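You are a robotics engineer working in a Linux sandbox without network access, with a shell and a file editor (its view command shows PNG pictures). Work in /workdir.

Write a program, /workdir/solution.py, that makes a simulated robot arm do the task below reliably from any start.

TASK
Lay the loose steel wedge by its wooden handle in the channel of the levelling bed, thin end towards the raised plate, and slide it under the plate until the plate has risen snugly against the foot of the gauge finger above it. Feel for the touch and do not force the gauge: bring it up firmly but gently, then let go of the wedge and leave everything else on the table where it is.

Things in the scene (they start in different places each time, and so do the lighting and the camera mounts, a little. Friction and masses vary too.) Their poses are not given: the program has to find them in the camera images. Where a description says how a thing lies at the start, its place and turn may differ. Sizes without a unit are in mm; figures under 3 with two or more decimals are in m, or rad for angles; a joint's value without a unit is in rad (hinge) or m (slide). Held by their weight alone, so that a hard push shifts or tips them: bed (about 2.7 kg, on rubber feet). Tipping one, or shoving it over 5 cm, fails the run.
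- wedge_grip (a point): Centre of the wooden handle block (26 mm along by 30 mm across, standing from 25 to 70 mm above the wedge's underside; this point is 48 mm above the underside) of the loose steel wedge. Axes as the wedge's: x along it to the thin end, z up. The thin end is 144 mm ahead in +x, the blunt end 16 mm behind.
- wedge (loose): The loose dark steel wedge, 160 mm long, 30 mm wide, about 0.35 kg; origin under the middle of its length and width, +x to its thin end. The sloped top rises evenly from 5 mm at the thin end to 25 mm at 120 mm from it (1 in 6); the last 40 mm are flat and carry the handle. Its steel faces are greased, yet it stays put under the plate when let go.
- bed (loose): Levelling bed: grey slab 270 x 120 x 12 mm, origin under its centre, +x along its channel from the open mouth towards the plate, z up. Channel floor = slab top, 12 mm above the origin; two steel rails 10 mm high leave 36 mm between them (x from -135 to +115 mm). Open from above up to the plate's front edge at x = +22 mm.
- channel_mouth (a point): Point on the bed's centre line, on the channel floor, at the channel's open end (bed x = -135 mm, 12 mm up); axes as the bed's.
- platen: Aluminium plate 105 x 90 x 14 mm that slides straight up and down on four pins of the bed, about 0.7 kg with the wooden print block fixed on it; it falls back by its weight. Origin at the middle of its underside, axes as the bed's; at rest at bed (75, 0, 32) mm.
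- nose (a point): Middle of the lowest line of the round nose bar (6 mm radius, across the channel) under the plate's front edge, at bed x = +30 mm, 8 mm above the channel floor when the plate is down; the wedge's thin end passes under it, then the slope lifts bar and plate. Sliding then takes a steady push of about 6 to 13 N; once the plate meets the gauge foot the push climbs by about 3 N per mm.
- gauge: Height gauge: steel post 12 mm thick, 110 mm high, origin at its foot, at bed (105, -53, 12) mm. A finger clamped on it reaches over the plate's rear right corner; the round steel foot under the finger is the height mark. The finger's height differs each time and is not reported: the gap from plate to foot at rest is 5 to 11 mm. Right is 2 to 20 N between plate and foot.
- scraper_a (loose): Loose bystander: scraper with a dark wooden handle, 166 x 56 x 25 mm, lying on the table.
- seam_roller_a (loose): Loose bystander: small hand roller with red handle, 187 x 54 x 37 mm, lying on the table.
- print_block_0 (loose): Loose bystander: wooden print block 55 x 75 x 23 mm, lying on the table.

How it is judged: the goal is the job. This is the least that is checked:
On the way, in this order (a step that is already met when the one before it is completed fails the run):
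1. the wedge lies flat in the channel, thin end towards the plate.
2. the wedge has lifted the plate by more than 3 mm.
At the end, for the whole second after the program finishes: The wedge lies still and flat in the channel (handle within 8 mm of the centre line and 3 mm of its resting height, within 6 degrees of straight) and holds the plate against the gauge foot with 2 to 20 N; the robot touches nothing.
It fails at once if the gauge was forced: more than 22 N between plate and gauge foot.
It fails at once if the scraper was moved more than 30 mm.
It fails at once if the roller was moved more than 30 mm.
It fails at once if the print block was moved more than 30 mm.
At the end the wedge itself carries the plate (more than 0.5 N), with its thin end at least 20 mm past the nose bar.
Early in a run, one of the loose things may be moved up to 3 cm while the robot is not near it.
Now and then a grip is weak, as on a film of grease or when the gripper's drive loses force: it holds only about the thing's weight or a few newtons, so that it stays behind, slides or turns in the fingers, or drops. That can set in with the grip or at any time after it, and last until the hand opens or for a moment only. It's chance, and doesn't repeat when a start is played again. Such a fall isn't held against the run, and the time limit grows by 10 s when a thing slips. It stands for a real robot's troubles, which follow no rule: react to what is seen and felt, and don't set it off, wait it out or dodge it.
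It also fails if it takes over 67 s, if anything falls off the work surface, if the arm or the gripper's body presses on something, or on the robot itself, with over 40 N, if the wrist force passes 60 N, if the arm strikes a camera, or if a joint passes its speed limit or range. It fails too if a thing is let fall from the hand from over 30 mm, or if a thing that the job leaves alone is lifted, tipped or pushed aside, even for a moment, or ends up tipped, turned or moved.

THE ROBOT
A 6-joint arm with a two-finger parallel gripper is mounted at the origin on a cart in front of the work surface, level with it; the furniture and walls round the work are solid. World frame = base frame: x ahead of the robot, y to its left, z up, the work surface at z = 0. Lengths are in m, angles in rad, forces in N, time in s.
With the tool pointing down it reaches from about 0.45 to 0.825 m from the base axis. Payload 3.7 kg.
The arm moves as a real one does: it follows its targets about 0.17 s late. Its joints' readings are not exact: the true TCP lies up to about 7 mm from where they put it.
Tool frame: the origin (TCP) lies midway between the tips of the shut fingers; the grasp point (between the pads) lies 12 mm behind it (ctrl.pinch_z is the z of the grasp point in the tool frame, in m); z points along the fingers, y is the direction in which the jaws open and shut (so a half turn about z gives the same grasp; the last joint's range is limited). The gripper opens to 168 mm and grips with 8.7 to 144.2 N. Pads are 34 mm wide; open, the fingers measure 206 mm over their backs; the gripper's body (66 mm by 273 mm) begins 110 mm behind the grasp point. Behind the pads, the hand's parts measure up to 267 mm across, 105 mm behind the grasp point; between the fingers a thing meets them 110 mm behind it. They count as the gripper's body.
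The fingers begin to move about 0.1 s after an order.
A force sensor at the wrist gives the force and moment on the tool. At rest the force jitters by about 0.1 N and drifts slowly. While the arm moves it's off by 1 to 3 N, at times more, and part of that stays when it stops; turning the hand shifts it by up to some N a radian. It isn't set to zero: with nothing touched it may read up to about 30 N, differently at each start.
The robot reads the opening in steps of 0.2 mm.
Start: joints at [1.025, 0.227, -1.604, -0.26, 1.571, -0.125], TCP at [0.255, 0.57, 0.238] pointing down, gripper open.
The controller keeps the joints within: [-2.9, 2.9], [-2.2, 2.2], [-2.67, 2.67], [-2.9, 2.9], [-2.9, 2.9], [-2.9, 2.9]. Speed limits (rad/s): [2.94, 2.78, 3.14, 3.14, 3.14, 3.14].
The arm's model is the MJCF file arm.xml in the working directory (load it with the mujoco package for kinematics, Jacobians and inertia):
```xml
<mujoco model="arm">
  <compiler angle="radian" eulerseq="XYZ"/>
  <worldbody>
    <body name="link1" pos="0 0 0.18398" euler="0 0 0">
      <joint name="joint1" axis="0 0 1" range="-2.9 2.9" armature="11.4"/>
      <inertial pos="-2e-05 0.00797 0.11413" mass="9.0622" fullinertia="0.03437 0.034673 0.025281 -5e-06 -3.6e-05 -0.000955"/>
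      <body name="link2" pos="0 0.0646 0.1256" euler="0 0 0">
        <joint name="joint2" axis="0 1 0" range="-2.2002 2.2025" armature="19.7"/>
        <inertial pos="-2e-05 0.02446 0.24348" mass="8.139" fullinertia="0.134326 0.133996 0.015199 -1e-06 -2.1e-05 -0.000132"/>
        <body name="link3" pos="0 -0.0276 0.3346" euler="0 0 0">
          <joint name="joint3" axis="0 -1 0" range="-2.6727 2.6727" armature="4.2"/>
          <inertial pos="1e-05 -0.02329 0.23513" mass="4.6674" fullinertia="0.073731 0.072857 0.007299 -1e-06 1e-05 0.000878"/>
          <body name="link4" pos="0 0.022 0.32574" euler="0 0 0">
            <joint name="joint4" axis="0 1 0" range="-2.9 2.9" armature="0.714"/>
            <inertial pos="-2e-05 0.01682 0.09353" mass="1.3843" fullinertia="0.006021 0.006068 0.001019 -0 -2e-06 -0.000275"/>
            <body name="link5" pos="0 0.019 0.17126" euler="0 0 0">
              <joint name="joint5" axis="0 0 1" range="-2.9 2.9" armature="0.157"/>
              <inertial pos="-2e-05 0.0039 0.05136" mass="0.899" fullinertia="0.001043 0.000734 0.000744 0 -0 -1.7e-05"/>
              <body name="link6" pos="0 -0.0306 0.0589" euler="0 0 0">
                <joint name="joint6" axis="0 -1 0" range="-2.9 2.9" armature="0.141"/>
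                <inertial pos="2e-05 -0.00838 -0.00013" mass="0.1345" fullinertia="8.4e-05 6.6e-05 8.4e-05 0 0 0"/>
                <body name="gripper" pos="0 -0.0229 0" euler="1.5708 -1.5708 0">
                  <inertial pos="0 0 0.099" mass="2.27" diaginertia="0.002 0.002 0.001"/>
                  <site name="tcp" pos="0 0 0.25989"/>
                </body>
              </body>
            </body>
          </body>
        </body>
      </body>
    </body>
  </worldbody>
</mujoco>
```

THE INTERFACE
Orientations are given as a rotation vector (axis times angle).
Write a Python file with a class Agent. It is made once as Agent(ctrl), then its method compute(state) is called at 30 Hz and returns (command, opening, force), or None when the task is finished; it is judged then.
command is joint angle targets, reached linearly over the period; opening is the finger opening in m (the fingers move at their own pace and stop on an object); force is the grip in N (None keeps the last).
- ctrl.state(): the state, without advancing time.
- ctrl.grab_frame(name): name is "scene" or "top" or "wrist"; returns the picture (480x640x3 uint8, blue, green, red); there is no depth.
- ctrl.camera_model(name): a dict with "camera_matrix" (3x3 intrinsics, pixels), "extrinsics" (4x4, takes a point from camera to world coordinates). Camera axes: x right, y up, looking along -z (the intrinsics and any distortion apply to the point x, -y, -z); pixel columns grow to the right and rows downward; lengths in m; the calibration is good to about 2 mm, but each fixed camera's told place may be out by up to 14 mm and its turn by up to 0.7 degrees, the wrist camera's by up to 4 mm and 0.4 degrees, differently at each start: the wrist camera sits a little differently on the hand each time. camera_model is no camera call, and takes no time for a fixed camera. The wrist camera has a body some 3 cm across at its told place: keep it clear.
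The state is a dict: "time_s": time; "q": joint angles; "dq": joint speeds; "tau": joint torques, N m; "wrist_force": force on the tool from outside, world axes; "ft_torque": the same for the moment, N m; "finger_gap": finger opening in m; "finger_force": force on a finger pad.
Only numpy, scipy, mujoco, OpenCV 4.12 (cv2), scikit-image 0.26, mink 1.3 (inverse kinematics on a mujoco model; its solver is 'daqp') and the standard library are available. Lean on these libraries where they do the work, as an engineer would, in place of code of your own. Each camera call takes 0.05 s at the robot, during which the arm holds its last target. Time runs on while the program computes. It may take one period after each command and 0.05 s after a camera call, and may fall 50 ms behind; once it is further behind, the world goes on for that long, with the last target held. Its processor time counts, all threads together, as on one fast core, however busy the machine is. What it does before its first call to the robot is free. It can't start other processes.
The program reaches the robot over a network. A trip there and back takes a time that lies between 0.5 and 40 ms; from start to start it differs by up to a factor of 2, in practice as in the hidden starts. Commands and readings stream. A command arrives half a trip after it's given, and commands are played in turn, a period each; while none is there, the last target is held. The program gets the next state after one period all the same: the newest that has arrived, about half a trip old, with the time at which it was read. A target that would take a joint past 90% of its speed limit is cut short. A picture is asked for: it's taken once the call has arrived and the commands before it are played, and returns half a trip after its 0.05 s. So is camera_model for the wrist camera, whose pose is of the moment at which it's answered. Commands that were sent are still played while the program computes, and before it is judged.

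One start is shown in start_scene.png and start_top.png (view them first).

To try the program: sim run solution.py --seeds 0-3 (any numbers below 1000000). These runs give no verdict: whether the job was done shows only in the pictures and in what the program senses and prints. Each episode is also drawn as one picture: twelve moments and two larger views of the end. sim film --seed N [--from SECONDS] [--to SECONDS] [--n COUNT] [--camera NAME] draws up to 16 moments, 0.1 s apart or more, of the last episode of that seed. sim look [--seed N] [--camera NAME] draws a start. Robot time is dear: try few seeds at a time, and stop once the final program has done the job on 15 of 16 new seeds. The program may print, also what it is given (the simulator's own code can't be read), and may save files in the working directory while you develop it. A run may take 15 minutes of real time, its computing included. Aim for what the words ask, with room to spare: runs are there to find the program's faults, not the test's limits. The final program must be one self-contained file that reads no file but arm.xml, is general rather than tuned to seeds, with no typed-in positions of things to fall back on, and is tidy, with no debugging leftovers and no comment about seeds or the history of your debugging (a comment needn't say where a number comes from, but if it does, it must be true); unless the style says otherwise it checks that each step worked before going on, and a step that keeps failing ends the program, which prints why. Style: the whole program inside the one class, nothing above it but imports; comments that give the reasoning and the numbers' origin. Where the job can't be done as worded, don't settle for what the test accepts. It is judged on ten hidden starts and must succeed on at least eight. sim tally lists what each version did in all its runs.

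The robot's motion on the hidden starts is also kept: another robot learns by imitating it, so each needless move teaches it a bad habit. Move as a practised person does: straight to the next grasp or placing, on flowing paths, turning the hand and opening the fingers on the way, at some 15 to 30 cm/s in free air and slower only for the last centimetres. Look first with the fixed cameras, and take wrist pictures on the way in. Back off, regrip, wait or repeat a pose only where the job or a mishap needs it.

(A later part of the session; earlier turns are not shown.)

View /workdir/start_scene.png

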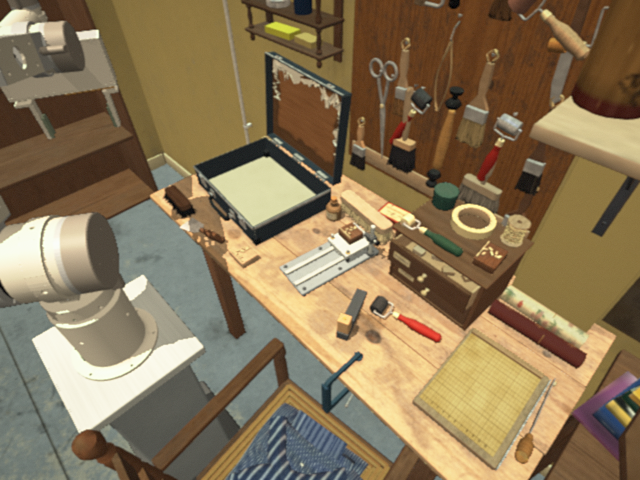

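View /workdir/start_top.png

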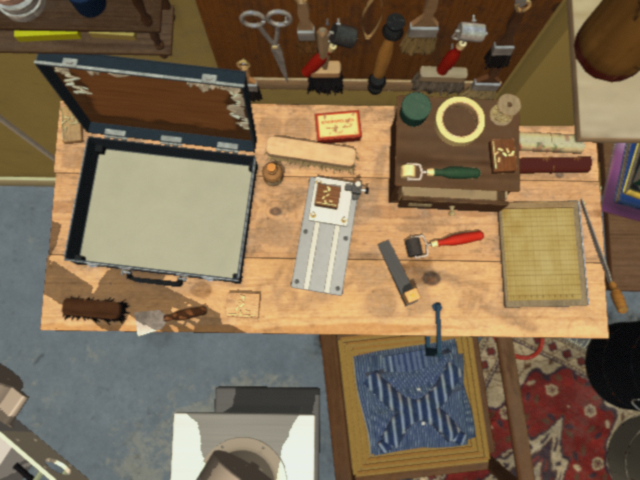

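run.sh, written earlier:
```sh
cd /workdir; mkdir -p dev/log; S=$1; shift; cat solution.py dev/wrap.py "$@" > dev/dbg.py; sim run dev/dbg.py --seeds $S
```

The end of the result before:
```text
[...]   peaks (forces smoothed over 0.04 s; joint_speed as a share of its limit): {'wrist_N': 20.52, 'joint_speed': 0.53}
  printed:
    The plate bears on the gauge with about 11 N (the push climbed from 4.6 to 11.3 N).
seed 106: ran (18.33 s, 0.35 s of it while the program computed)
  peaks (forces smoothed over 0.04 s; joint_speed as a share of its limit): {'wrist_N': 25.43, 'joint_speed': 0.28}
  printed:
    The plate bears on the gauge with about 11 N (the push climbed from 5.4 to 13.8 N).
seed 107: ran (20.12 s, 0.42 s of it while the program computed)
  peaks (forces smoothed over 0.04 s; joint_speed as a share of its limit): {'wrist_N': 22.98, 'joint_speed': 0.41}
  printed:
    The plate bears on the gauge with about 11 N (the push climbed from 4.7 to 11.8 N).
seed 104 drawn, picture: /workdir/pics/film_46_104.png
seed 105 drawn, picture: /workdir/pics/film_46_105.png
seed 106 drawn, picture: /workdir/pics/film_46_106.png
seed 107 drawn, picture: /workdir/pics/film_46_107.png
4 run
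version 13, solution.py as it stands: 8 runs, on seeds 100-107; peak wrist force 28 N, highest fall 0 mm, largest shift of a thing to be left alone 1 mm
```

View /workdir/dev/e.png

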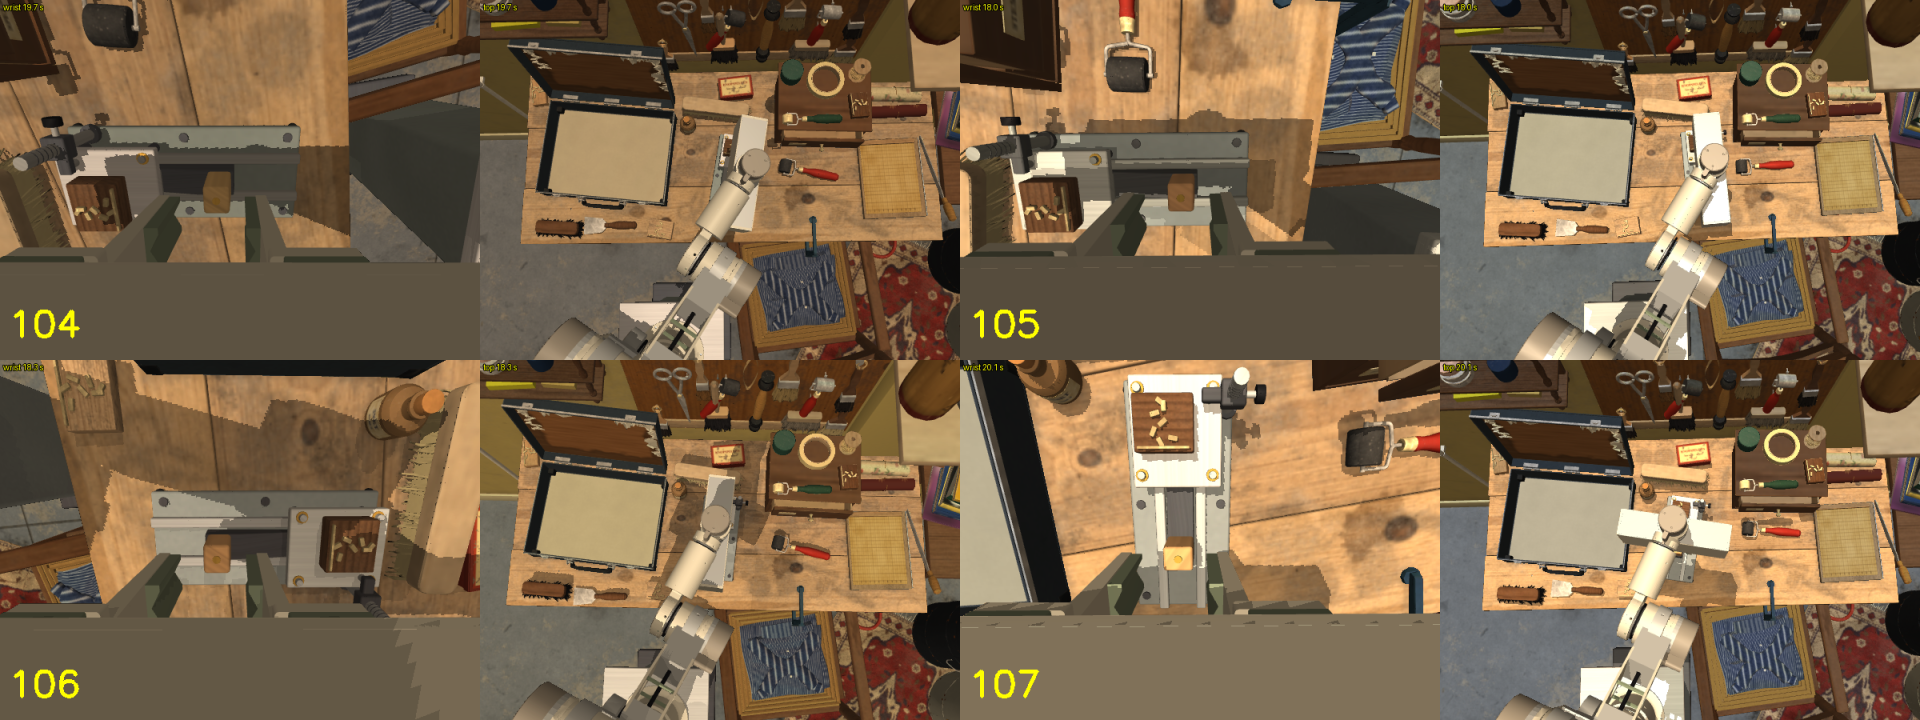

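```bash
cd /workdir; sim run solution.py --seeds 108-111; sim tally | tail -1; python dev/ends.py 108 109 110 111
```

View /workdir/dev/e.png

```text
seed 108: ran (1.9 s, 0.42 s of it while the program computed)
  peaks (forces smoothed over 0.04 s; joint_speed as a share of its limit): {'wrist_N': 0.03, 'joint_speed': 0.0}
  printed:
    Giving up: no grasp of the handle is within reach and clear of the chest of drawers
seed 109: ran (19.72 s, 0.33 s of it while the program computed)
  peaks (forces smoothed over 0.04 s; joint_speed as a share of its limit): {'wrist_N': 21.61, 'joint_speed': 0.25}
  printed:
    The plate bears on the gauge with about 11 N (the push climbed from 4.6 to 11.9 N).
seed 110: ran (20.52 s, 0.29 s of it while the program computed)
  peaks (forces smoothed over 0.04 s; joint_speed as a share of its limit): {'wrist_N': 27.13, 'joint_speed': 0.41}
  printed:
    The plate bears on the gauge with about 11 N (the push climbed from 6.1 to 15.5 N).
seed 111: ran (17.76 s, 0.29 s of it while the program computed)
  peaks (forces smoothed over 0.04 s; joint_speed as a share of its limit): {'wrist_N': 20.5, 'joint_speed': 0.23}
  printed:
    The plate bears on the gauge with about 11 N (the push climbed from 4.4 to 11.4 N).
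seed 109 drawn, picture: /workdir/pics/film_50_109.png
seed 110 drawn, picture: /workdir/pics/film_50_110.png
seed 111 drawn, picture: /workdir/pics/film_50_111.png
4 run
version 13, solution.py as it stands: 12 runs, on seeds 100-111; peak wrist force 28 N, highest fall 0 mm, largest shift of a thing to be left alone 1 mm
Traceback (most recent call last):
  File "/workdir/dev/ends.py", line 4, in <module>
    f=max(glob.glob(f'pics/film_*_{s}.png'),key=os.path.getmtime);im=cv2.imread(f)[675:].copy()
ValueError: max() iterable argument is empty
```

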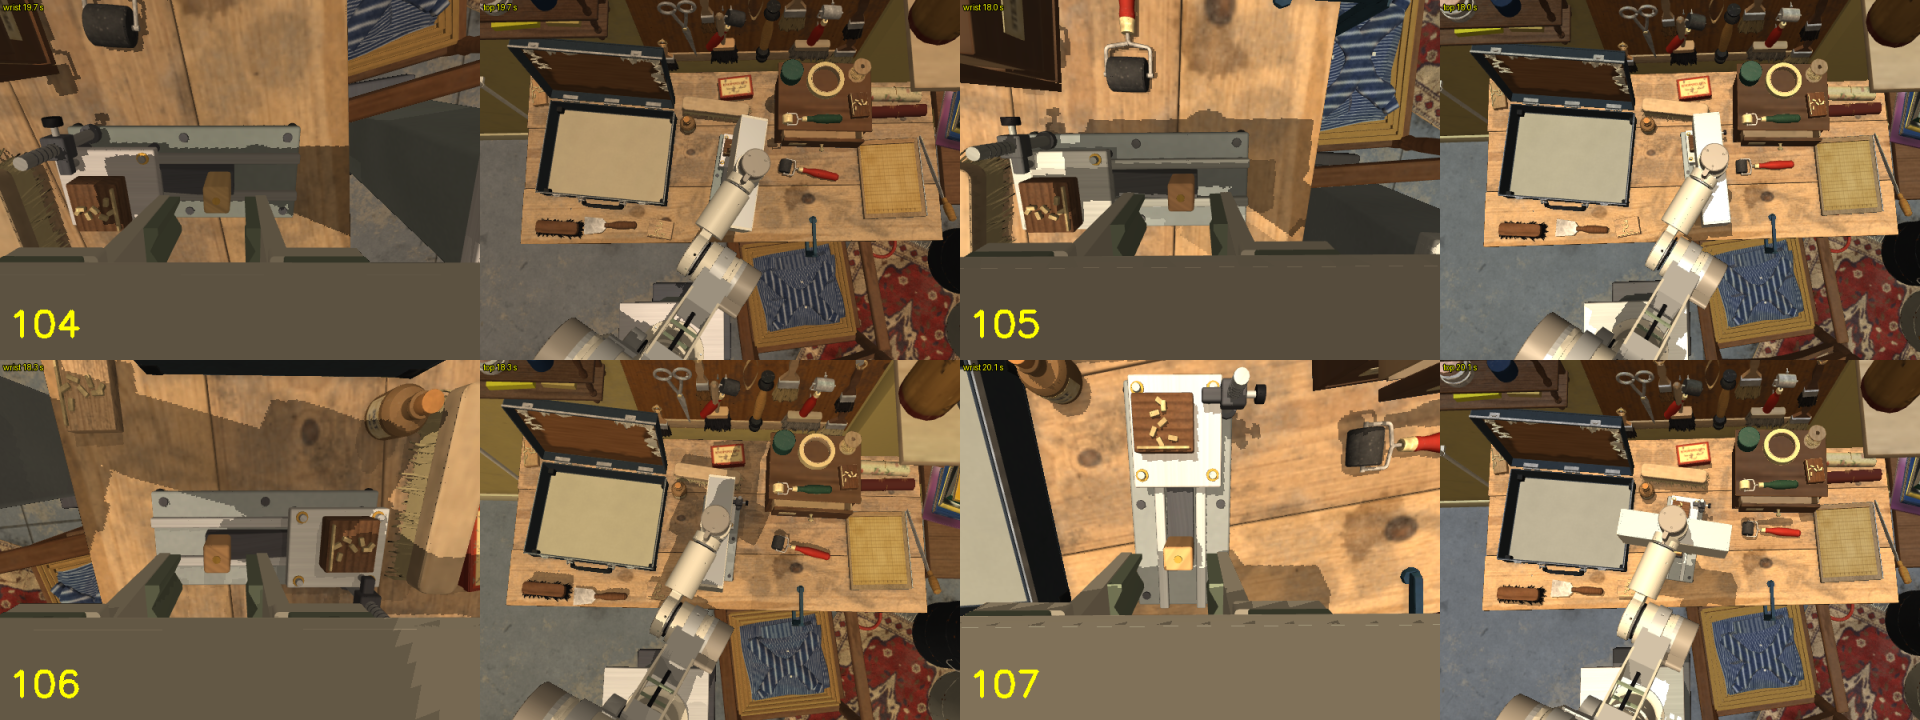

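```bash
cd /workdir; python dev/ends.py 109 110 111; sim look --seed 108 --camera top; sim look --seed 108 --camera scene; cat dev/t4.py dev/k.py; ls dev/looks | head -4
```

View /workdir/dev/e.png

```text
picture: /workdir/pics/look_152.png
picture: /workdir/pics/look_153.png
import sys,time;sys.path.insert(0,'.')
from k import *
from solution import Agent
D=pickle.load(open(glob.glob('dev/p0*')[0],'rb'))
class C:
    pinch_z=-.0115
    def __init__(s,seed): s.seed=seed
    def camera_model(s,n): return D[n][1]
    def grab_frame(s,n): return cv2.imread(f'dev/looks/{n}_{s.seed}.png')
def draw(V,v,shape,pose,I,s=1,col=(0,255,0)):
    for c,_ in shape:
        p=(V.project(v,V.apply(V.frame(pose),c))+.5)*s-.5
        cv2.polylines(I,[cv2.convexHull(np.round(p*16).astype('i4'))],True,col,1,cv2.LINE_AA,4)
if __name__=='__main__':
  tiles=[];a0=int(sys.argv[1]) if len(sys.argv)>1 else 0
  for s in range(a0,a0+60):
    A=Agent(C(s));A.state=D['st'];A.q=A.state['q'].copy();A.target=A.pose_of(A.hand())
    t=time.time();A.survey();t1=time.time();p=A.hand_on_wedge(A.choose_grasp());t2=time.time()
    hold=A.pose_of(np.linalg.inv(A.frame(A.wedge))@A.frame(p));A.held=np.linalg.inv(A.frame(hold));A.target=p+[0,0,.065,0,0,0]
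    print(s,'%.2f %.2f'%(t1-t,t2-t1),A.wedge[[0,1,3]].round(3),A.chest[[0,1,3]].round(3),'room %.3f'%A.room(A.body_points(p)),np.degrees(hold[3:5]).round(),hold[2].round(3),A.carry_bow(A.hand_over_bed(A.held,.008,.065))[0])
    I=A.ctrl.grab_frame('top');v=A.fixed_view('top');draw(A,v,A.bed_shape,A.bed,I);draw(A,v,A.wedge_shape,A.wedge,I)
    draw(A,v,[(A.box((0,200),(-280,0),(0,195)),0),(A.box((-33,-30),(-255,-10),(95,167)),0)],A.chest,I,col=(255,255,0));tiles.append(I[150:330,270:510])
  tiles+=[tiles[0]*0]*4
  cv2.imwrite('dev/m.png',np.vstack([np.hstack(tiles[i:i+8]) for i in range(0,64,8)]))
import mujoco,numpy as np,pickle,glob,cv2
np.set_printoptions(precision=4,suppress=True)
m=mujoco.MjModel.from_xml_path('arm.xml');d=mujoco.MjData(m)
def fk(q):
    d.qpos[:]=q;mujoco.mj_kinematics(m,d);T=np.eye(4);T[:3,:3]=d.site_xmat[0].reshape(3,3);T[:3,3]=d.site_xpos[0];return T
if __name__=='__main__':
    D=pickle.load(open(glob.glob('dev/p0*')[0],'rb'))
    T=fk(D['st']['q']);print(T);print(np.linalg.inv(T)@D['wrist'][1]['extrinsics'])
    print(fk([0,.227,-1.604,-.26,1.571,0]));print(d.xpos);print(fk([0,.227,-1.604,-.26,1.571,0.5]))
    cv2.imwrite('dev/m.png',np.hstack([cv2.resize(D['top'][0][130:370,260:520],None,fx=4,fy=4,interpolation=cv2.INTER_CUBIC),cv2.resize(D['scene'][0][180:420,250:480],None,fx=4,fy=4,interpolation=cv2.INTER_CUBIC)]))
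scene_0.png
scene_1.png
scene_10.png
scene_11.png
```

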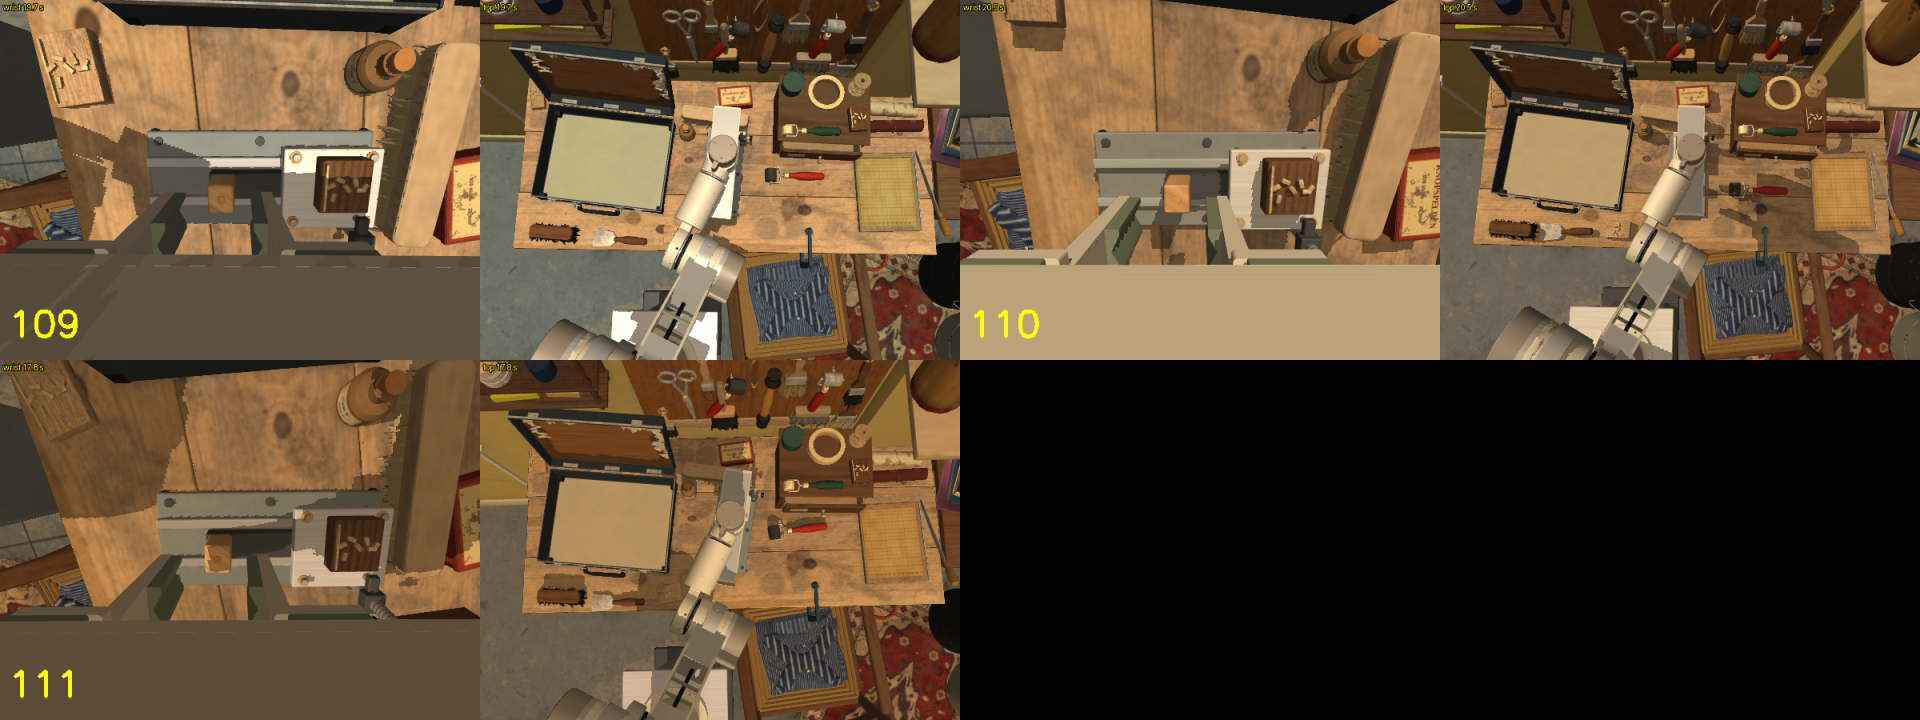

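```bash
cd /workdir; cp pics/look_152.png dev/looks/top_108.png; cp pics/look_153.png dev/looks/scene_108.png; cat > dev/t12.py <<'E'
from t4 import *
import itertools
s=int(sys.argv[1])
A=Agent(C(s));A.state=D['st'];A.q=A.state['q'].copy();A.target=A.pose_of(A.hand());A.survey()
print(A.wedge,A.chest,A.bed,A.spotted)
for turn in (0,90,-90,180):
  for lean in range(-56,57,8):
    hold=A.frame([0,0,.071,*np.radians((turn,lean)),0]);p=A.hand_on_wedge(hold);l=A.hand_over_bed(np.linalg.inv(hold),.008,.012);dr=A.hand_over_bed(np.linalg.inv(hold),.114,.012)
    r=A.room(A.body_points(p))
    if r>-.02: print(turn,lean,'%.3f %.3f'%(r,A.room(A.body_points(dr))),A.strain(p),A.strain(l))
T=[]
for n,c in (('top',np.s_[110:350,260:540]),('scene',np.s_[170:410,250:530])):
    I=A.ctrl.grab_frame(n);I=cv2.resize(I,None,fx=3,fy=3,interpolation=cv2.INTER_CUBIC);v=A.fixed_view(n);draw(A,v,A.bed_shape,A.bed,I,3);draw(A,v,A.wedge_shape,A.wedge,I,3)
    draw(A,v,[(A.box((4,200),(-280,5),(0,195)),0),(A.box((-29,-28),(-255,-5),(95,167)),0)],A.chest,I,3,col=(255,255,0))
    T.append(I[c[0].start*3:c[0].stop*3,c[1].start*3:c[1].stop*3])
cv2.imwrite('dev/m.png',np.hstack(T))
E
python dev/t12.py 108
```

View /workdir/dev/m.png

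```text
[ 0.5871 -0.364  -0.      2.5256  0.      0.    ] [ 0.6456 -0.3348  0.     -0.06    0.      0.    ] [ 0.5368 -0.1551 -0.      0.1479  0.      0.    ] [array([ 0.5871, -0.364 , -0.    ,  2.5256,  0.    ,  0.    ]), array([ 0.5572, -0.3613, -0.    ,  2.5137,  0.    ,  0.    ])]
0 -8 -0.013 0.090 inf 0.8546759645883455
0 0 0.001 0.078 inf 0.07670534307670436
0 8 0.014 0.068 inf 0.0
0 16 0.020 0.060 inf 0.0
0 24 0.030 0.055 inf 0.0
0 32 0.042 0.050 inf 0.0
0 40 0.047 0.034 inf 0.0
0 48 0.051 0.019 inf 0.0
0 56 0.048 0.010 inf 0.0
180 -56 0.048 0.010 0.0 inf
180 -48 0.051 0.019 0.0 0.5317065462700339
180 -40 0.047 0.034 0.0 0.16161504219138018
180 -32 0.042 0.050 0.0 0.005724026006057951
180 -24 0.030 0.055 0.0 0.0
180 -16 0.020 0.060 0.0 0.0
180 -8 0.014 0.068 0.0 0.0
180 0 0.001 0.078 0.0 0.07670005071177587
180 8 -0.013 0.090 0.0 0.8546625750414918
```

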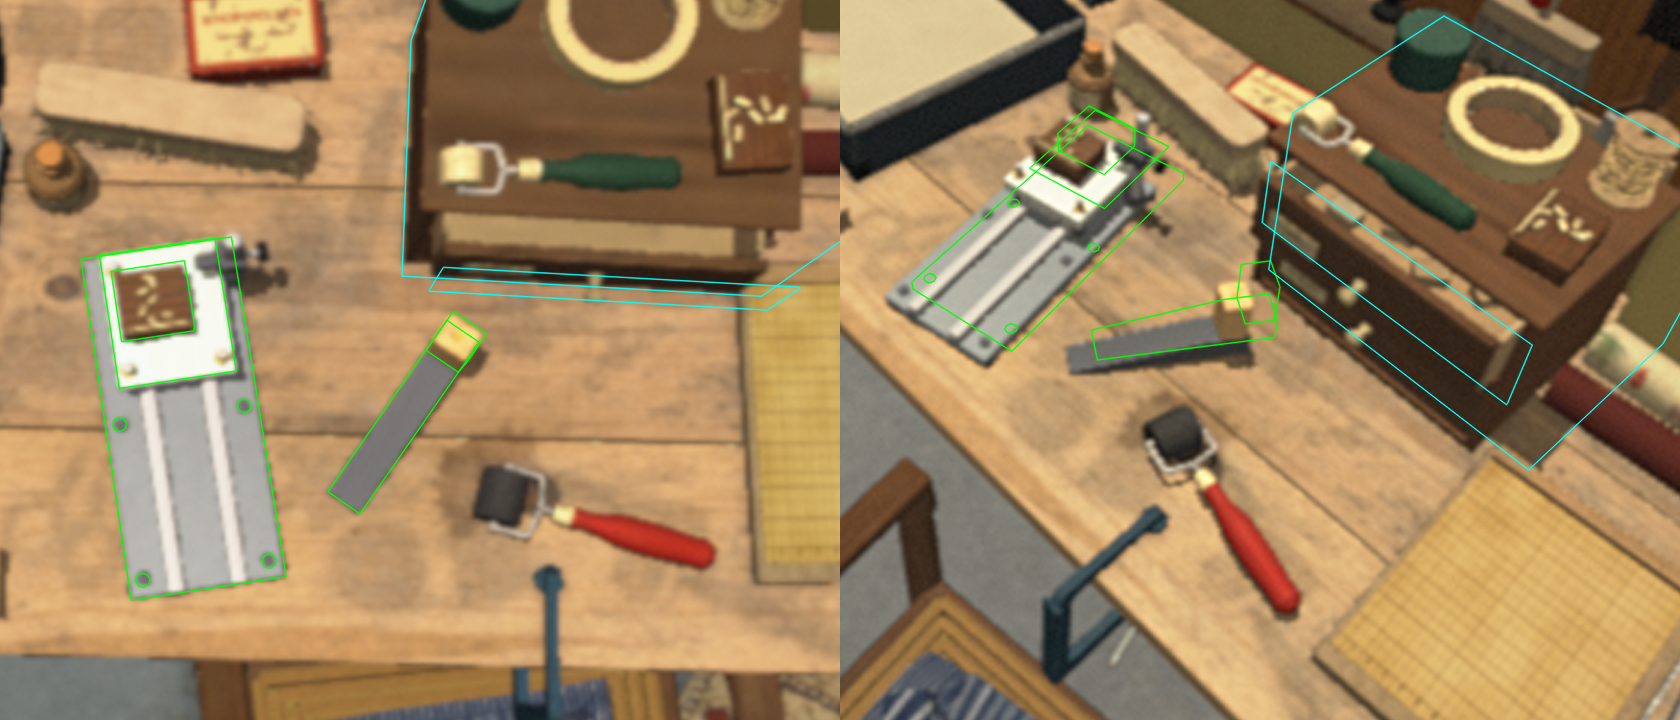

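```bash
cd /workdir; cat > dev/t13.py <<'E'
from t4 import *
R=[]
for s in list(range(60))+[108]:
    A=Agent(C(s));A.state=D['st'];A.q=A.state['q'].copy();A.target=A.pose_of(A.hand());A.survey()
    c=A.apply(A.frame(A.wedge),(.064,0,0))
    try: h=A.choose_grasp();r=A.room(A.body_points(A.hand_on_wedge(h)));h=np.degrees(A.pose_of(h)[3:5]).round()
    except A.GiveUp: h=(999,999);r=0
    R.append((s,*(c-A.chest[:3])[:2],(np.degrees(A.wedge[3])+180)%360-180,*h,r,*A.wedge,*A.chest,*A.bed))
R=np.array(R);np.save('dev/R.npy',R);np.set_printoptions(precision=3,linewidth=150);print(R[R[:,3].argsort(),:7])
E
python dev/t13.py
```

```text
[[  52.      -0.203    0.066 -176.875  -90.       0.       0.04 ]
 [  32.      -0.136   -0.019 -173.502    0.      16.       0.018]
 [   2.      -0.193   -0.002 -160.282  -90.       8.       0.039]
 [  31.      -0.138   -0.024 -146.082   90.      -8.       0.026]
 [  27.      -0.177   -0.118 -141.      90.     -24.       0.019]
 [  11.      -0.109   -0.113 -139.281   90.     -32.       0.015]
 [  21.      -0.146    0.014 -134.058   90.       0.       0.043]
 [   6.      -0.164   -0.143 -133.837   90.     -32.       0.031]
 [  51.      -0.1     -0.011 -132.064   90.      -8.       0.03 ]
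 [  47.      -0.174   -0.14  -129.668   90.     -16.       0.023]
 [   1.      -0.185   -0.125 -128.976   90.      -8.       0.027]
 [  57.      -0.085    0.014 -125.337   90.      -8.       0.027]
 [  12.      -0.099   -0.101 -119.817   90.     -24.       0.027]
 [  59.      -0.101   -0.041 -118.513   90.      -8.       0.027]
 [   9.      -0.118   -0.086  -98.784   90.      -8.       0.044]
 [  10.      -0.099   -0.152  -98.688   90.      -8.       0.029]
 [  23.      -0.198    0.021  -96.496   90.       0.       0.103]
 [   4.      -0.08    -0.055  -92.453   90.      -8.       0.027]
 [  30.      -0.179   -0.076  -87.297   90.       0.       0.078]
 [  38.      -0.124   -0.051  -85.268   90.      -8.       0.059]
 [  14.      -0.143   -0.121  -77.013   90.       0.       0.051]
 [  17.      -0.157   -0.07   -70.836   90.       0.       0.065]
 [  29.      -0.148   -0.048  -68.627   90.       0.       0.055]
 [  22.      -0.113   -0.061  -64.443   90.      -8.       0.029]
 [  35.      -0.232   -0.001  -58.652   90.       0.       0.134]
 [  41.      -0.149   -0.11   -50.861   90.      -8.       0.051]
 [  55.      -0.165    0.05   -28.724   90.       0.       0.073]
 [  18.      -0.184    0.065  -26.089   90.       0.       0.1  ]
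 [  13.      -0.205   -0.032  -24.627   90.       0.       0.094]
 [  37.      -0.186   -0.06   -22.72    90.      -8.       0.079]
 [   5.      -0.2     -0.076  -21.929   90.      -8.       0.091]
 [  16.      -0.135   -0.162  -21.623   90.     -16.       0.026]
 [  48.      -0.186    0.031  -19.866   90.       0.       0.087]
 [   8.      -0.135   -0.016  -19.589   90.      -8.       0.03 ]
 [  54.      -0.197   -0.065  -18.17    90.       0.       0.084]
 [  58.      -0.134   -0.156  -11.456   90.     -16.       0.023]
 [  44.      -0.201   -0.032   -7.286   90.       0.       0.095]
 [   3.      -0.195    0.027   -5.663   90.       0.       0.096]
 [  50.      -0.198   -0.016   -5.617   90.       0.       0.094]
 [  20.      -0.17    -0.1     -5.035   90.       0.       0.06 ]
 [  43.      -0.16    -0.188   -1.15    90.       0.       0.045]
 [  49.      -0.171   -0.074    1.851   90.       0.       0.062]
 [  26.      -0.091    0.055    4.682   90.       0.       0.03 ]
 [   7.      -0.206    0.028    8.289   90.       0.       0.101]
 [  53.      -0.2     -0.045    8.728   90.       0.       0.089]
 [  34.      -0.141   -0.002   16.016   90.       0.       0.032]
 [  36.      -0.176   -0.062   20.112  -90.       8.       0.057]
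 [  46.      -0.207   -0.05    21.725  -90.       0.       0.094]
 [   0.      -0.138   -0.127   36.225  -90.      -8.       0.034]
 [  25.      -0.183   -0.078   76.624  -90.       0.       0.094]
 [  33.      -0.13     0.008  107.481  -90.     -16.       0.028]
 [  15.      -0.145   -0.095  113.665  -90.     -24.       0.032]
 [  39.      -0.169   -0.062  117.016  -90.     -16.       0.033]
 [  56.      -0.206   -0.026  117.776  -90.       0.       0.043]
 [  45.      -0.14    -0.067  118.05   -90.      -8.       0.018]
 [  40.      -0.176   -0.089  120.501  -90.     -16.       0.028]
 [  42.      -0.161   -0.037  126.783  -90.     -32.       0.022]
 [  19.      -0.152   -0.06   130.787  -90.     -48.       0.022]
 [  24.      -0.162   -0.108  132.651  -90.     -48.       0.023]
 [ 108.      -0.111    0.008  144.709  999.     999.       0.   ]
 [  28.      -0.193    0.013  150.349  -90.     -24.       0.017]]
```

```bash
cd /workdir; cp solution.py dev/v13.py; PYTHONPATH=dev:$PYTHONPATH python - <<'E'
from ed import *
rep("""        # there the pads bear the blade's weight and the push squarely, not by friction.
        options = []
        for turn, lean in itertools.product(np.radians((0, 90, -90)), np.radians(range(-48, 49, 8))):
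""","""        # there the pads bear the blade's weight and the push squarely, not by friction. The last
        # resort has the camera behind the heel, where it sees least of blade and bed.
        turns = {np.pi / 2: 0.0, -np.pi / 2: 0.0, 0.0: 0.6, np.pi: 3.0}
        options = []
        for turn, lean in itertools.product(turns, np.radians(range(-48, 49, 8))):
""")
rep("/ 2 + 0.6 * (turn == 0)","/ 2 + turns[turn]")
save()
E
python dev/t13.py | tail -8; bash dev/run.sh 108
```

```text
 [  56.      -0.206   -0.026  117.776  -90.       0.       0.043]
 [  45.      -0.14    -0.067  118.05   -90.      -8.       0.018]
 [  40.      -0.176   -0.089  120.501  -90.     -16.       0.028]
 [  42.      -0.161   -0.037  126.783  -90.     -32.       0.022]
 [  19.      -0.152   -0.06   130.787  -90.     -48.       0.022]
 [  24.      -0.162   -0.108  132.651  -90.     -48.       0.023]
 [ 108.      -0.111    0.008  144.709  180.     -24.       0.024]
 [  28.      -0.193    0.013  150.349  -90.     -24.       0.017]]
undefined set() unused {'compute'} longest 119
seed 108: ran (28.63 s, 3.65 s of it while the program computed)
  peaks (forces smoothed over 0.04 s; joint_speed as a share of its limit): {'wrist_N': 7.02, 'joint_speed': 0.68}
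  printed:
      grasp [180. -24.] 0.055 room 0.025 [ 0.573 -0.373 -0.     2.55 ] [0. 0.] [ 0.635 -0.341  0.   ]
    0.00 reach 
      fit wedge 0.03 [ 621.9 -327.6    0.1] [145.7   0.    0. ]
      fit wedge 0.08 [ 623.7 -334.6    0.1] [146.2   0.    0. ]
      fit wedge 0.03 [ 622. -328.    0.] [146.   0.   0.]
    Mishap: the wedge is not where it was expected
    5.58 put_down 
    log 2223184252
    6.72 look_again 
      grasp [180. -16.] 0.055 room 0.036 [ 0.541 -0.372 -0.016  2.534] [0. 0.] [ 0.635 -0.341  0.   ]
    7.72 reach 
      fit wedge 0.67 [ 544.5 -372.7  -15.5] [145.4   0.    0. ]
      grasp [180. -24.] 0.055 room 0.037 [ 0.544 -0.373 -0.011  2.537] [0. 0.] [ 0.628 -0.33  -0.011]
      fit wedge 0.81 [ 544.9 -373.2  -12.8] [145.3   0.    0. ]
    11.68 grasp 
      fit wedge 0.19 [ 545.5 -388.5  -11. ] [142.7   0.    0. ]
    Mishap: the wedge is not where it was expected
    12.11 put_down 
    log 2223184252
    13.42 look_again 
      grasp [180. -16.] 0.055 room 0.024 [ 0.542 -0.372 -0.019  2.536] [0. 0.] [ 0.628 -0.33  -0.011]
    14.45 reach 
      fit wedge 0.68 [ 544.5 -373.3  -15.3] [145.3   0.    0. ]
      grasp [180. -24.] 0.055 room 0.036 [ 0.544 -0.374 -0.011  2.536] [0. 0.] [ 0.628 -0.33  -0.011]
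      fit wedge 0.81 [ 545.2 -373.9  -13.6] [145.4   0.    0. ]
    18.62 grasp 
      fit wedge 0.20 [ 545.6 -389.1  -11. ] [143.3   0.    0. ]
    Mishap: the wedge is not where it was expected
    19.05 put_down 
    log 2223184252
    20.42 look_again 
      grasp [180. -16.] 0.055 room 0.023 [ 0.542 -0.372 -0.019  2.535] [0. 0.] [ 0.628 -0.33  -0.011]
    21.45 reach 
      fit wedge 0.69 [ 544.4 -373.9  -14.8] [145.2   0.    0. ]
      grasp [180. -24.] 0.055 room 0.036 [ 0.544 -0.374 -0.011  2.534] [0. 0.] [ 0.628 -0.33  -0.011]
      fit wedge 0.79 [ 544.9 -374.4  -12.4] [145.3   0.    0. ]
    25.52 grasp 
      fit wedge 0.18 [ 545.5 -389.5  -11. ] [143.3   0.    0. ]
    Mishap: the wedge is not where it was expected
    25.95 put_down 
    log 2223184252
    Giving up: four attempts went wrong
    27.31  
    log 2223184252
seed 108 drawn, picture: /workdir/pics/film_51_108.png
1 run
```

```bash
cd /workdir; python - <<'E'
import pickle,cv2,numpy as np
L,V,F=pickle.load(open('dev/log/2223184252.pkl','rb'))
T=[]
for i,v in enumerate(V[:12]):
    I=v[0].copy();cv2.putText(I,'%d %.2f'%(i,v[3]['time_s']),(10,460),0,1,(0,255,255),2);T.append(cv2.resize(I,(480,360)))
cv2.imwrite('dev/m.png',np.vstack([np.hstack(T[i:i+4]) for i in (0,4,8)]))
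E
```

View /workdir/dev/m.png

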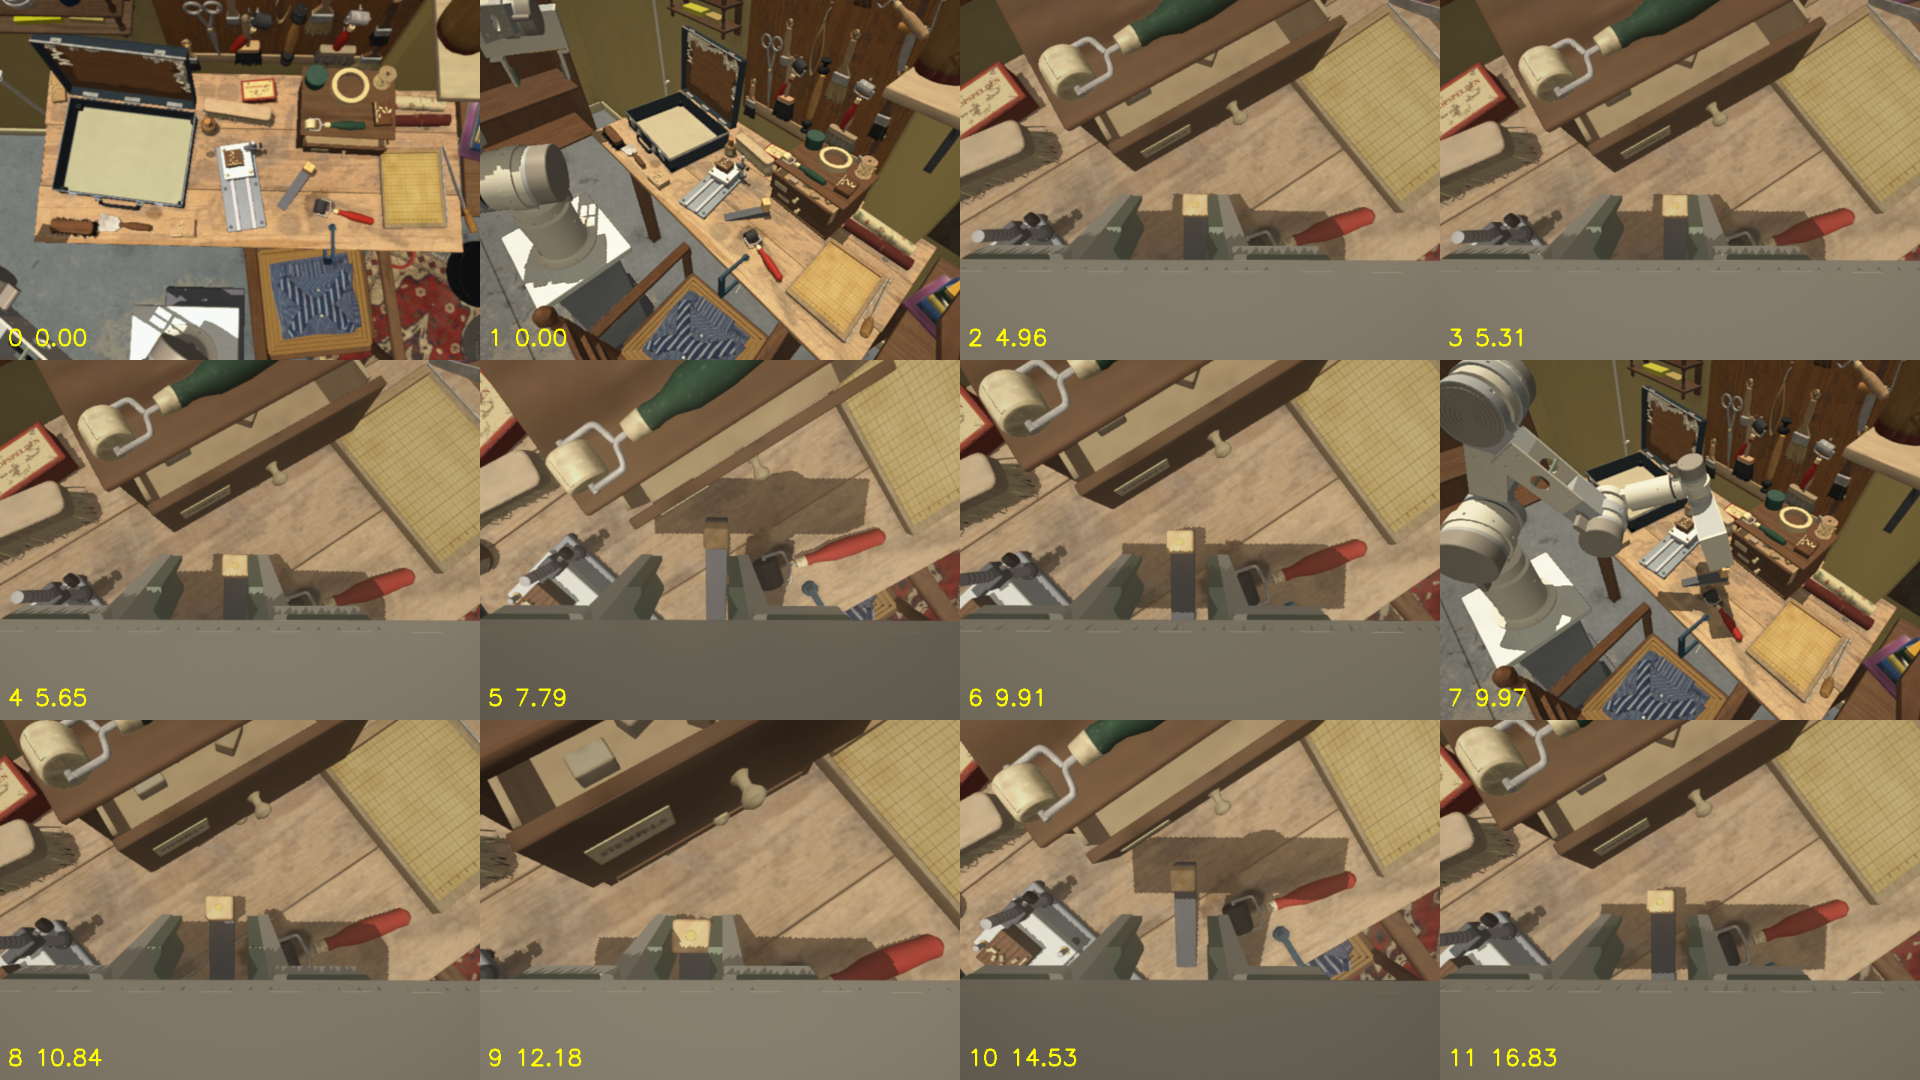

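```bash
cd /workdir; cp dev/v13.py solution.py; PYTHONPATH=dev:$PYTHONPATH python - <<'E'
from ed import *
rep("""        # there the pads bear the blade's weight and the push squarely, not by friction.
        options = []
        for turn, lean in itertools.product(np.radians((0, 90, -90)), np.radians(range(-48, 49, 8))):
""","""        # there the pads bear the blade's weight and the push squarely, not by friction.
        turns = {np.pi / 2: 0.0, -np.pi / 2: 0.0, 0.0: 0.6}
        # The last joint falls 0.5 rad short of a full turn. As a last resort the sides are taken
        # askew, and the closing pads turn the wedge on the table.
        turns.update({skew: 3 + 4 * abs(skew) for skew in (-0.36, -0.24, -0.12, 0.12, 0.24, 0.36)})
        options = []
        for turn, lean in itertools.product(turns, np.radians(range(-48, 49, 8))):
""")
rep("/ 2 + 0.6 * (turn == 0)","/ 2 + turns[turn]")
rep("""            laid, driven = (self.hand_over_bed(np.linalg.inv(hold), x, self.FLOOR)
                            for x in (self.LAY_X, self.LAST_TOUCH_X))
""","""            held = np.linalg.inv(hold) @ self.squaring(hold)
            laid, driven = (self.hand_over_bed(held, x, self.FLOOR) for x in (self.LAY_X, self.LAST_TOUCH_X))
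""")
rep("""    def body_points(self, pose):
""","""    def squaring(self, hold):
        \"\"\"The turn about its handle that brings the wedge square to the pads.\"\"\"
        return self.frame([0, 0, 0, (self.pose_of(hold)[3] + np.pi / 4) % (np.pi / 2) - np.pi / 4, 0, 0])

    def body_points(self, pose):
""")
rep("""        yield from self.play(leaving=0.1)

""","""        yield from self.play(leaving=0.1)
        return hold

""")
rep("""                yield from self.reach()
                yield from self.grasp()
""","""                hold = yield from self.reach()
                yield from self.grasp(hold)
""")
rep("def grasp(self):","def grasp(self, hold):")
rep("""        self.width = gaps[-1]
""","""        self.width = gaps[-1]
        self.wedge = self.pose_of(self.frame(self.wedge) @ self.squaring(hold))
""")
save()
E
cat > dev/once.py <<'E'

_B2 = Agent
class Agent(_B2):
    def look_again(s):
        raise s.GiveUp('dev stop')
        yield
E
python dev/t13.py | tail -5; bash dev/run.sh 108 dev/once.py; python - <<'E'
import pickle,numpy as np,glob,os
np.set_printoptions(suppress=True,precision=1)
L=pickle.load(open(max(glob.glob('dev/log/*.pkl'),key=os.path.getmtime),'rb'))[0]
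G=[l for l in L if l['ph'] in('grasp','lift','put_down')][:45]
for l in G: print('%.2f'%l['time_s'],l['ph'],np.array(l['wrist_force'])-G[0]['wrist_force'],'%.1f %.0f'%(l['finger_gap']*1e3,l['finger_force']))
E
```

```text
 [  42.      -0.161   -0.037  126.783  -90.     -32.       0.022]
 [  19.      -0.152   -0.06   130.787  -90.     -48.       0.022]
 [  24.      -0.162   -0.108  132.651  -90.     -48.       0.023]
 [ 108.      -0.111    0.008  144.709   21.      24.       0.037]
 [  28.      -0.193    0.013  150.349  -90.     -24.       0.017]]
undefined set() unused {'compute'} longest 119
seed 108: ran (9.95 s, 0.88 s of it while the program computed)
  peaks (forces smoothed over 0.04 s; joint_speed as a share of its limit): {'wrist_N': 6.84, 'joint_speed': 0.34}
  printed:
      grasp [14. 24.] 0.055 room 0.035 [ 0.573 -0.373 -0.     2.55 ] [0. 0.] [ 0.635 -0.341  0.   ]
    0.00 reach 
      fit wedge 0.85 [ 548.4 -373.9   -7.7] [145.   0.   0.]
      grasp [14. 16.] 0.055 room 0.035 [ 0.548 -0.374 -0.008  2.53 ] [0. 0.] [ 0.633 -0.33  -0.008]
      fit wedge 0.83 [ 548.4 -373.7   -7.5] [145.   0.   0.]
    6.99 grasp 
    Mishap: the fingers did not close on the 26 x 30 mm handle
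    7.39 put_down 
    log 2225039064
    Giving up: dev stop
    8.62  
    log 2225039064
seed 108 drawn, picture: /workdir/pics/film_52_108.png
1 run
6.99 grasp [0. 0. 0.] 56.0 0
7.03 grasp [ 0.3 -0.1  0.1] 56.0 0
7.06 grasp [ 0.2 -0.   0.2] 56.0 0
7.09 grasp [ 0.5 -0.1  0.8] 56.0 0
7.12 grasp [0.1 0.3 0.3] 55.8 0
7.16 grasp [0.  0.1 0.8] 53.5 0
7.19 grasp [0.4 0.1 0.8] 49.6 0
7.22 grasp [ 0.4 -0.   0.8] 45.2 0
7.26 grasp [0.4 0.1 0.8] 40.3 0
7.29 grasp [ 0.7 -1.   1.1] 35.3 1
7.33 grasp [ 0.4 -0.6  0.9] 33.0 70
7.36 grasp [-0.1  0.5  2.5] 33.0 70
7.39 put_down [-0.5  0.4  3. ] 33.0 70
7.42 put_down [-1.2  1.   3.8] 33.0 70
7.46 put_down [-1.3  1.2  4.6] 33.0 70
7.49 put_down [-1.3  1.2  5.5] 33.0 70
7.53 put_down [-1.8  1.2  6.3] 33.0 70
7.56 put_down [-1.8  1.3  7.1] 33.0 70
7.59 put_down [-1.8  1.6  7.2] 33.0 70
7.62 put_down [-1.6  1.5  7.2] 33.0 70
7.66 put_down [-1.7  1.6  7.2] 33.0 70
7.69 put_down [-1.8  1.5  7.3] 33.0 70
7.72 put_down [-1.8  1.6  7.2] 33.0 70
7.76 put_down [-1.9  1.6  7.3] 33.0 70
7.79 put_down [-1.9  1.4  7.1] 33.0 70
7.83 put_down [-1.8  1.7  7.2] 33.0 70
7.86 put_down [-1.4 -1.7  4.8] 33.2 27
7.89 put_down [-0.   0.3 -0. ] 35.5 0
7.92 put_down [0.3 0.  1.2] 39.2 0
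7.96 put_down [ 0.3 -0.1  0.9] 43.8 0
7.99 put_down [-0.1 -0.   0.6] 48.6 0
8.03 put_down [-0.   0.1  0.8] 52.3 0
8.06 put_down [0.1 0.1 0.5] 54.2 0
8.09 put_down [0.1 0.1 0.5] 55.0 0
8.12 put_down [0.3 0.1 0.2] 55.6 0
8.16 put_down [ 0.6 -0.   0.2] 55.8 0
8.19 put_down [ 1.2 -0.1 -0. ] 56.0 0
8.22 put_down [ 1.3 -0.1 -0.4] 56.0 0
8.26 put_down [ 1.1 -0.2 -0.7] 56.0 0
8.29 put_down [ 0.8 -0.6 -1.7] 56.0 0
8.32 put_down [ 0.7 -0.6 -1.3] 56.0 0
8.36 put_down [ 2.  -0.3 -0.8] 56.0 0
8.39 put_down [ 1.2 -0.5 -0.5] 56.0 0
8.43 put_down [ 1.1 -1.5 -0.3] 56.0 0
8.46 put_down [ 0.7 -0.7  0.9] 56.0 0
```

```bash
cd /workdir; cp dev/v13.py solution.py; PYTHONPATH=dev:$PYTHONPATH python - <<'E'
from ed import *
rep("""        # there the pads bear the blade's weight and the push squarely, not by friction.
        options = []
        for turn, lean in itertools.product(np.radians((0, 90, -90)), np.radians(range(-48, 49, 8))):
""","""        # there the pads bear the blade's weight and the push squarely, not by friction.
        turns = {np.pi / 2: 0.0, -np.pi / 2: 0.0, 0.0: 0.6}
        # The last joint falls 0.5 rad short of a full turn, so as a last resort the sides are taken askew.
        turns.update({skew: 3 + 4 * abs(skew) for skew in (-0.36, -0.24, -0.12, 0.12, 0.24, 0.36)})
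        options = []
        for turn, lean in itertools.product(turns, np.radians(range(-48, 49, 8))):
""")
rep("/ 2 + 0.6 * (turn == 0)","/ 2 + turns[turn]")
rep("""                    yield from self.lay()
""","""                    yield from self.lay()
                    if self.width > 0.031:    # held by two corners, which will carry it but not push it straight
                        yield from self.let_go()
                        yield from self.reach()
                        yield from self.grasp()
""")
rep("""        if not 0.023 < self.width < 0.033:
            raise self.Mishap("the fingers did not close on the 26 x 30 mm handle")
""","""        # Pads that come askew turn the wedge part of the way and then stick on two corners. The gap
        # tells how much is left: across its corners the handle is wider by about 23 mm a radian.
        turn = self.pose_of(np.linalg.inv(self.frame(self.wedge)) @ self.frame(self.target))[3]
        skew = (turn + np.pi / 4) % (np.pi / 2) - np.pi / 4
        if not 0.023 < self.width < 0.033 + 0.023 * abs(skew):
            raise self.Mishap("the fingers did not close on the 26 x 30 mm handle")
        left = np.sign(skew) * np.clip((self.width - 0.03) / 0.023, 0, abs(skew))
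        self.wedge = self.pose_of(self.frame(self.wedge) @ self.frame([0, 0, 0, skew - left, 0, 0]))
""")
save()
E
bash dev/run.sh 108 dev/once.py
```

```text
undefined set() unused {'compute'} longest 119
seed 108: ran (26.23 s, 0.92 s of it while the program computed)
  peaks (forces smoothed over 0.04 s; joint_speed as a share of its limit): {'wrist_N': 29.06, 'joint_speed': 0.46}
  printed:
      grasp [14. 24.] 0.055 room 0.035 [ 0.573 -0.373 -0.     2.55 ] [0. 0.] [ 0.635 -0.341  0.   ]
    0.00 reach 
      fit wedge 0.85 [ 548.4 -373.9   -7.6] [145.   0.   0.]
      grasp [14. 16.] 0.055 room 0.035 [ 0.548 -0.374 -0.008  2.53 ] [0. 0.] [ 0.632 -0.33  -0.008]
      fit wedge 0.84 [ 548.4 -373.8   -7.6] [145.   0.   0.]
    6.98 grasp 
      fit wedge 0.96 [ 548.6 -373.3   -4.7] [146.3   0.    0. ]
    7.38 lift [0. 0.]
    7.92 carry 
      fit bed 0.86 [ 510.9 -160.    -7.6] [9. 0. 0.]
      fit bed 0.85 [ 510.8 -159.8   -7.6] [9.1 0.  0. ]
    12.14 lay 
    13.90 let_go 
      grasp [0. 8.] 0.055 room 0.155 [ 0.377 -0.181  0.009  0.159] [-0. -0.] [ 0.632 -0.33  -0.008]
    14.80 reach 
      fit wedge 0.63 [ 377.5 -182.3   10.7] [ 8.4 -0.  -0. ]
      grasp [0. 8.] 0.055 room 0.156 [ 0.377 -0.182  0.011  0.146] [-0. -0.] [ 0.632 -0.33  -0.008]
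      fit wedge 0.67 [ 376.9 -182.     7.5] [ 8.4 -0.  -0. ]
    16.79 grasp 
      fit wedge 0.50 [ 377.2 -184.     8.4] [12.3 -0.  -0. ]
    17.73 slide 
    The plate bears on the gauge with about 11 N (the push climbed from 6.3 to 16.3 N).
    23.94 finish 
      fit wedge 0.92 [ 460.5 -168.9   -3.6] [ 9.   0.3 -0.2]
    24.84  
    log 2225817456
seed 108 drawn, picture: /workdir/pics/film_53_108.png
1 run
```

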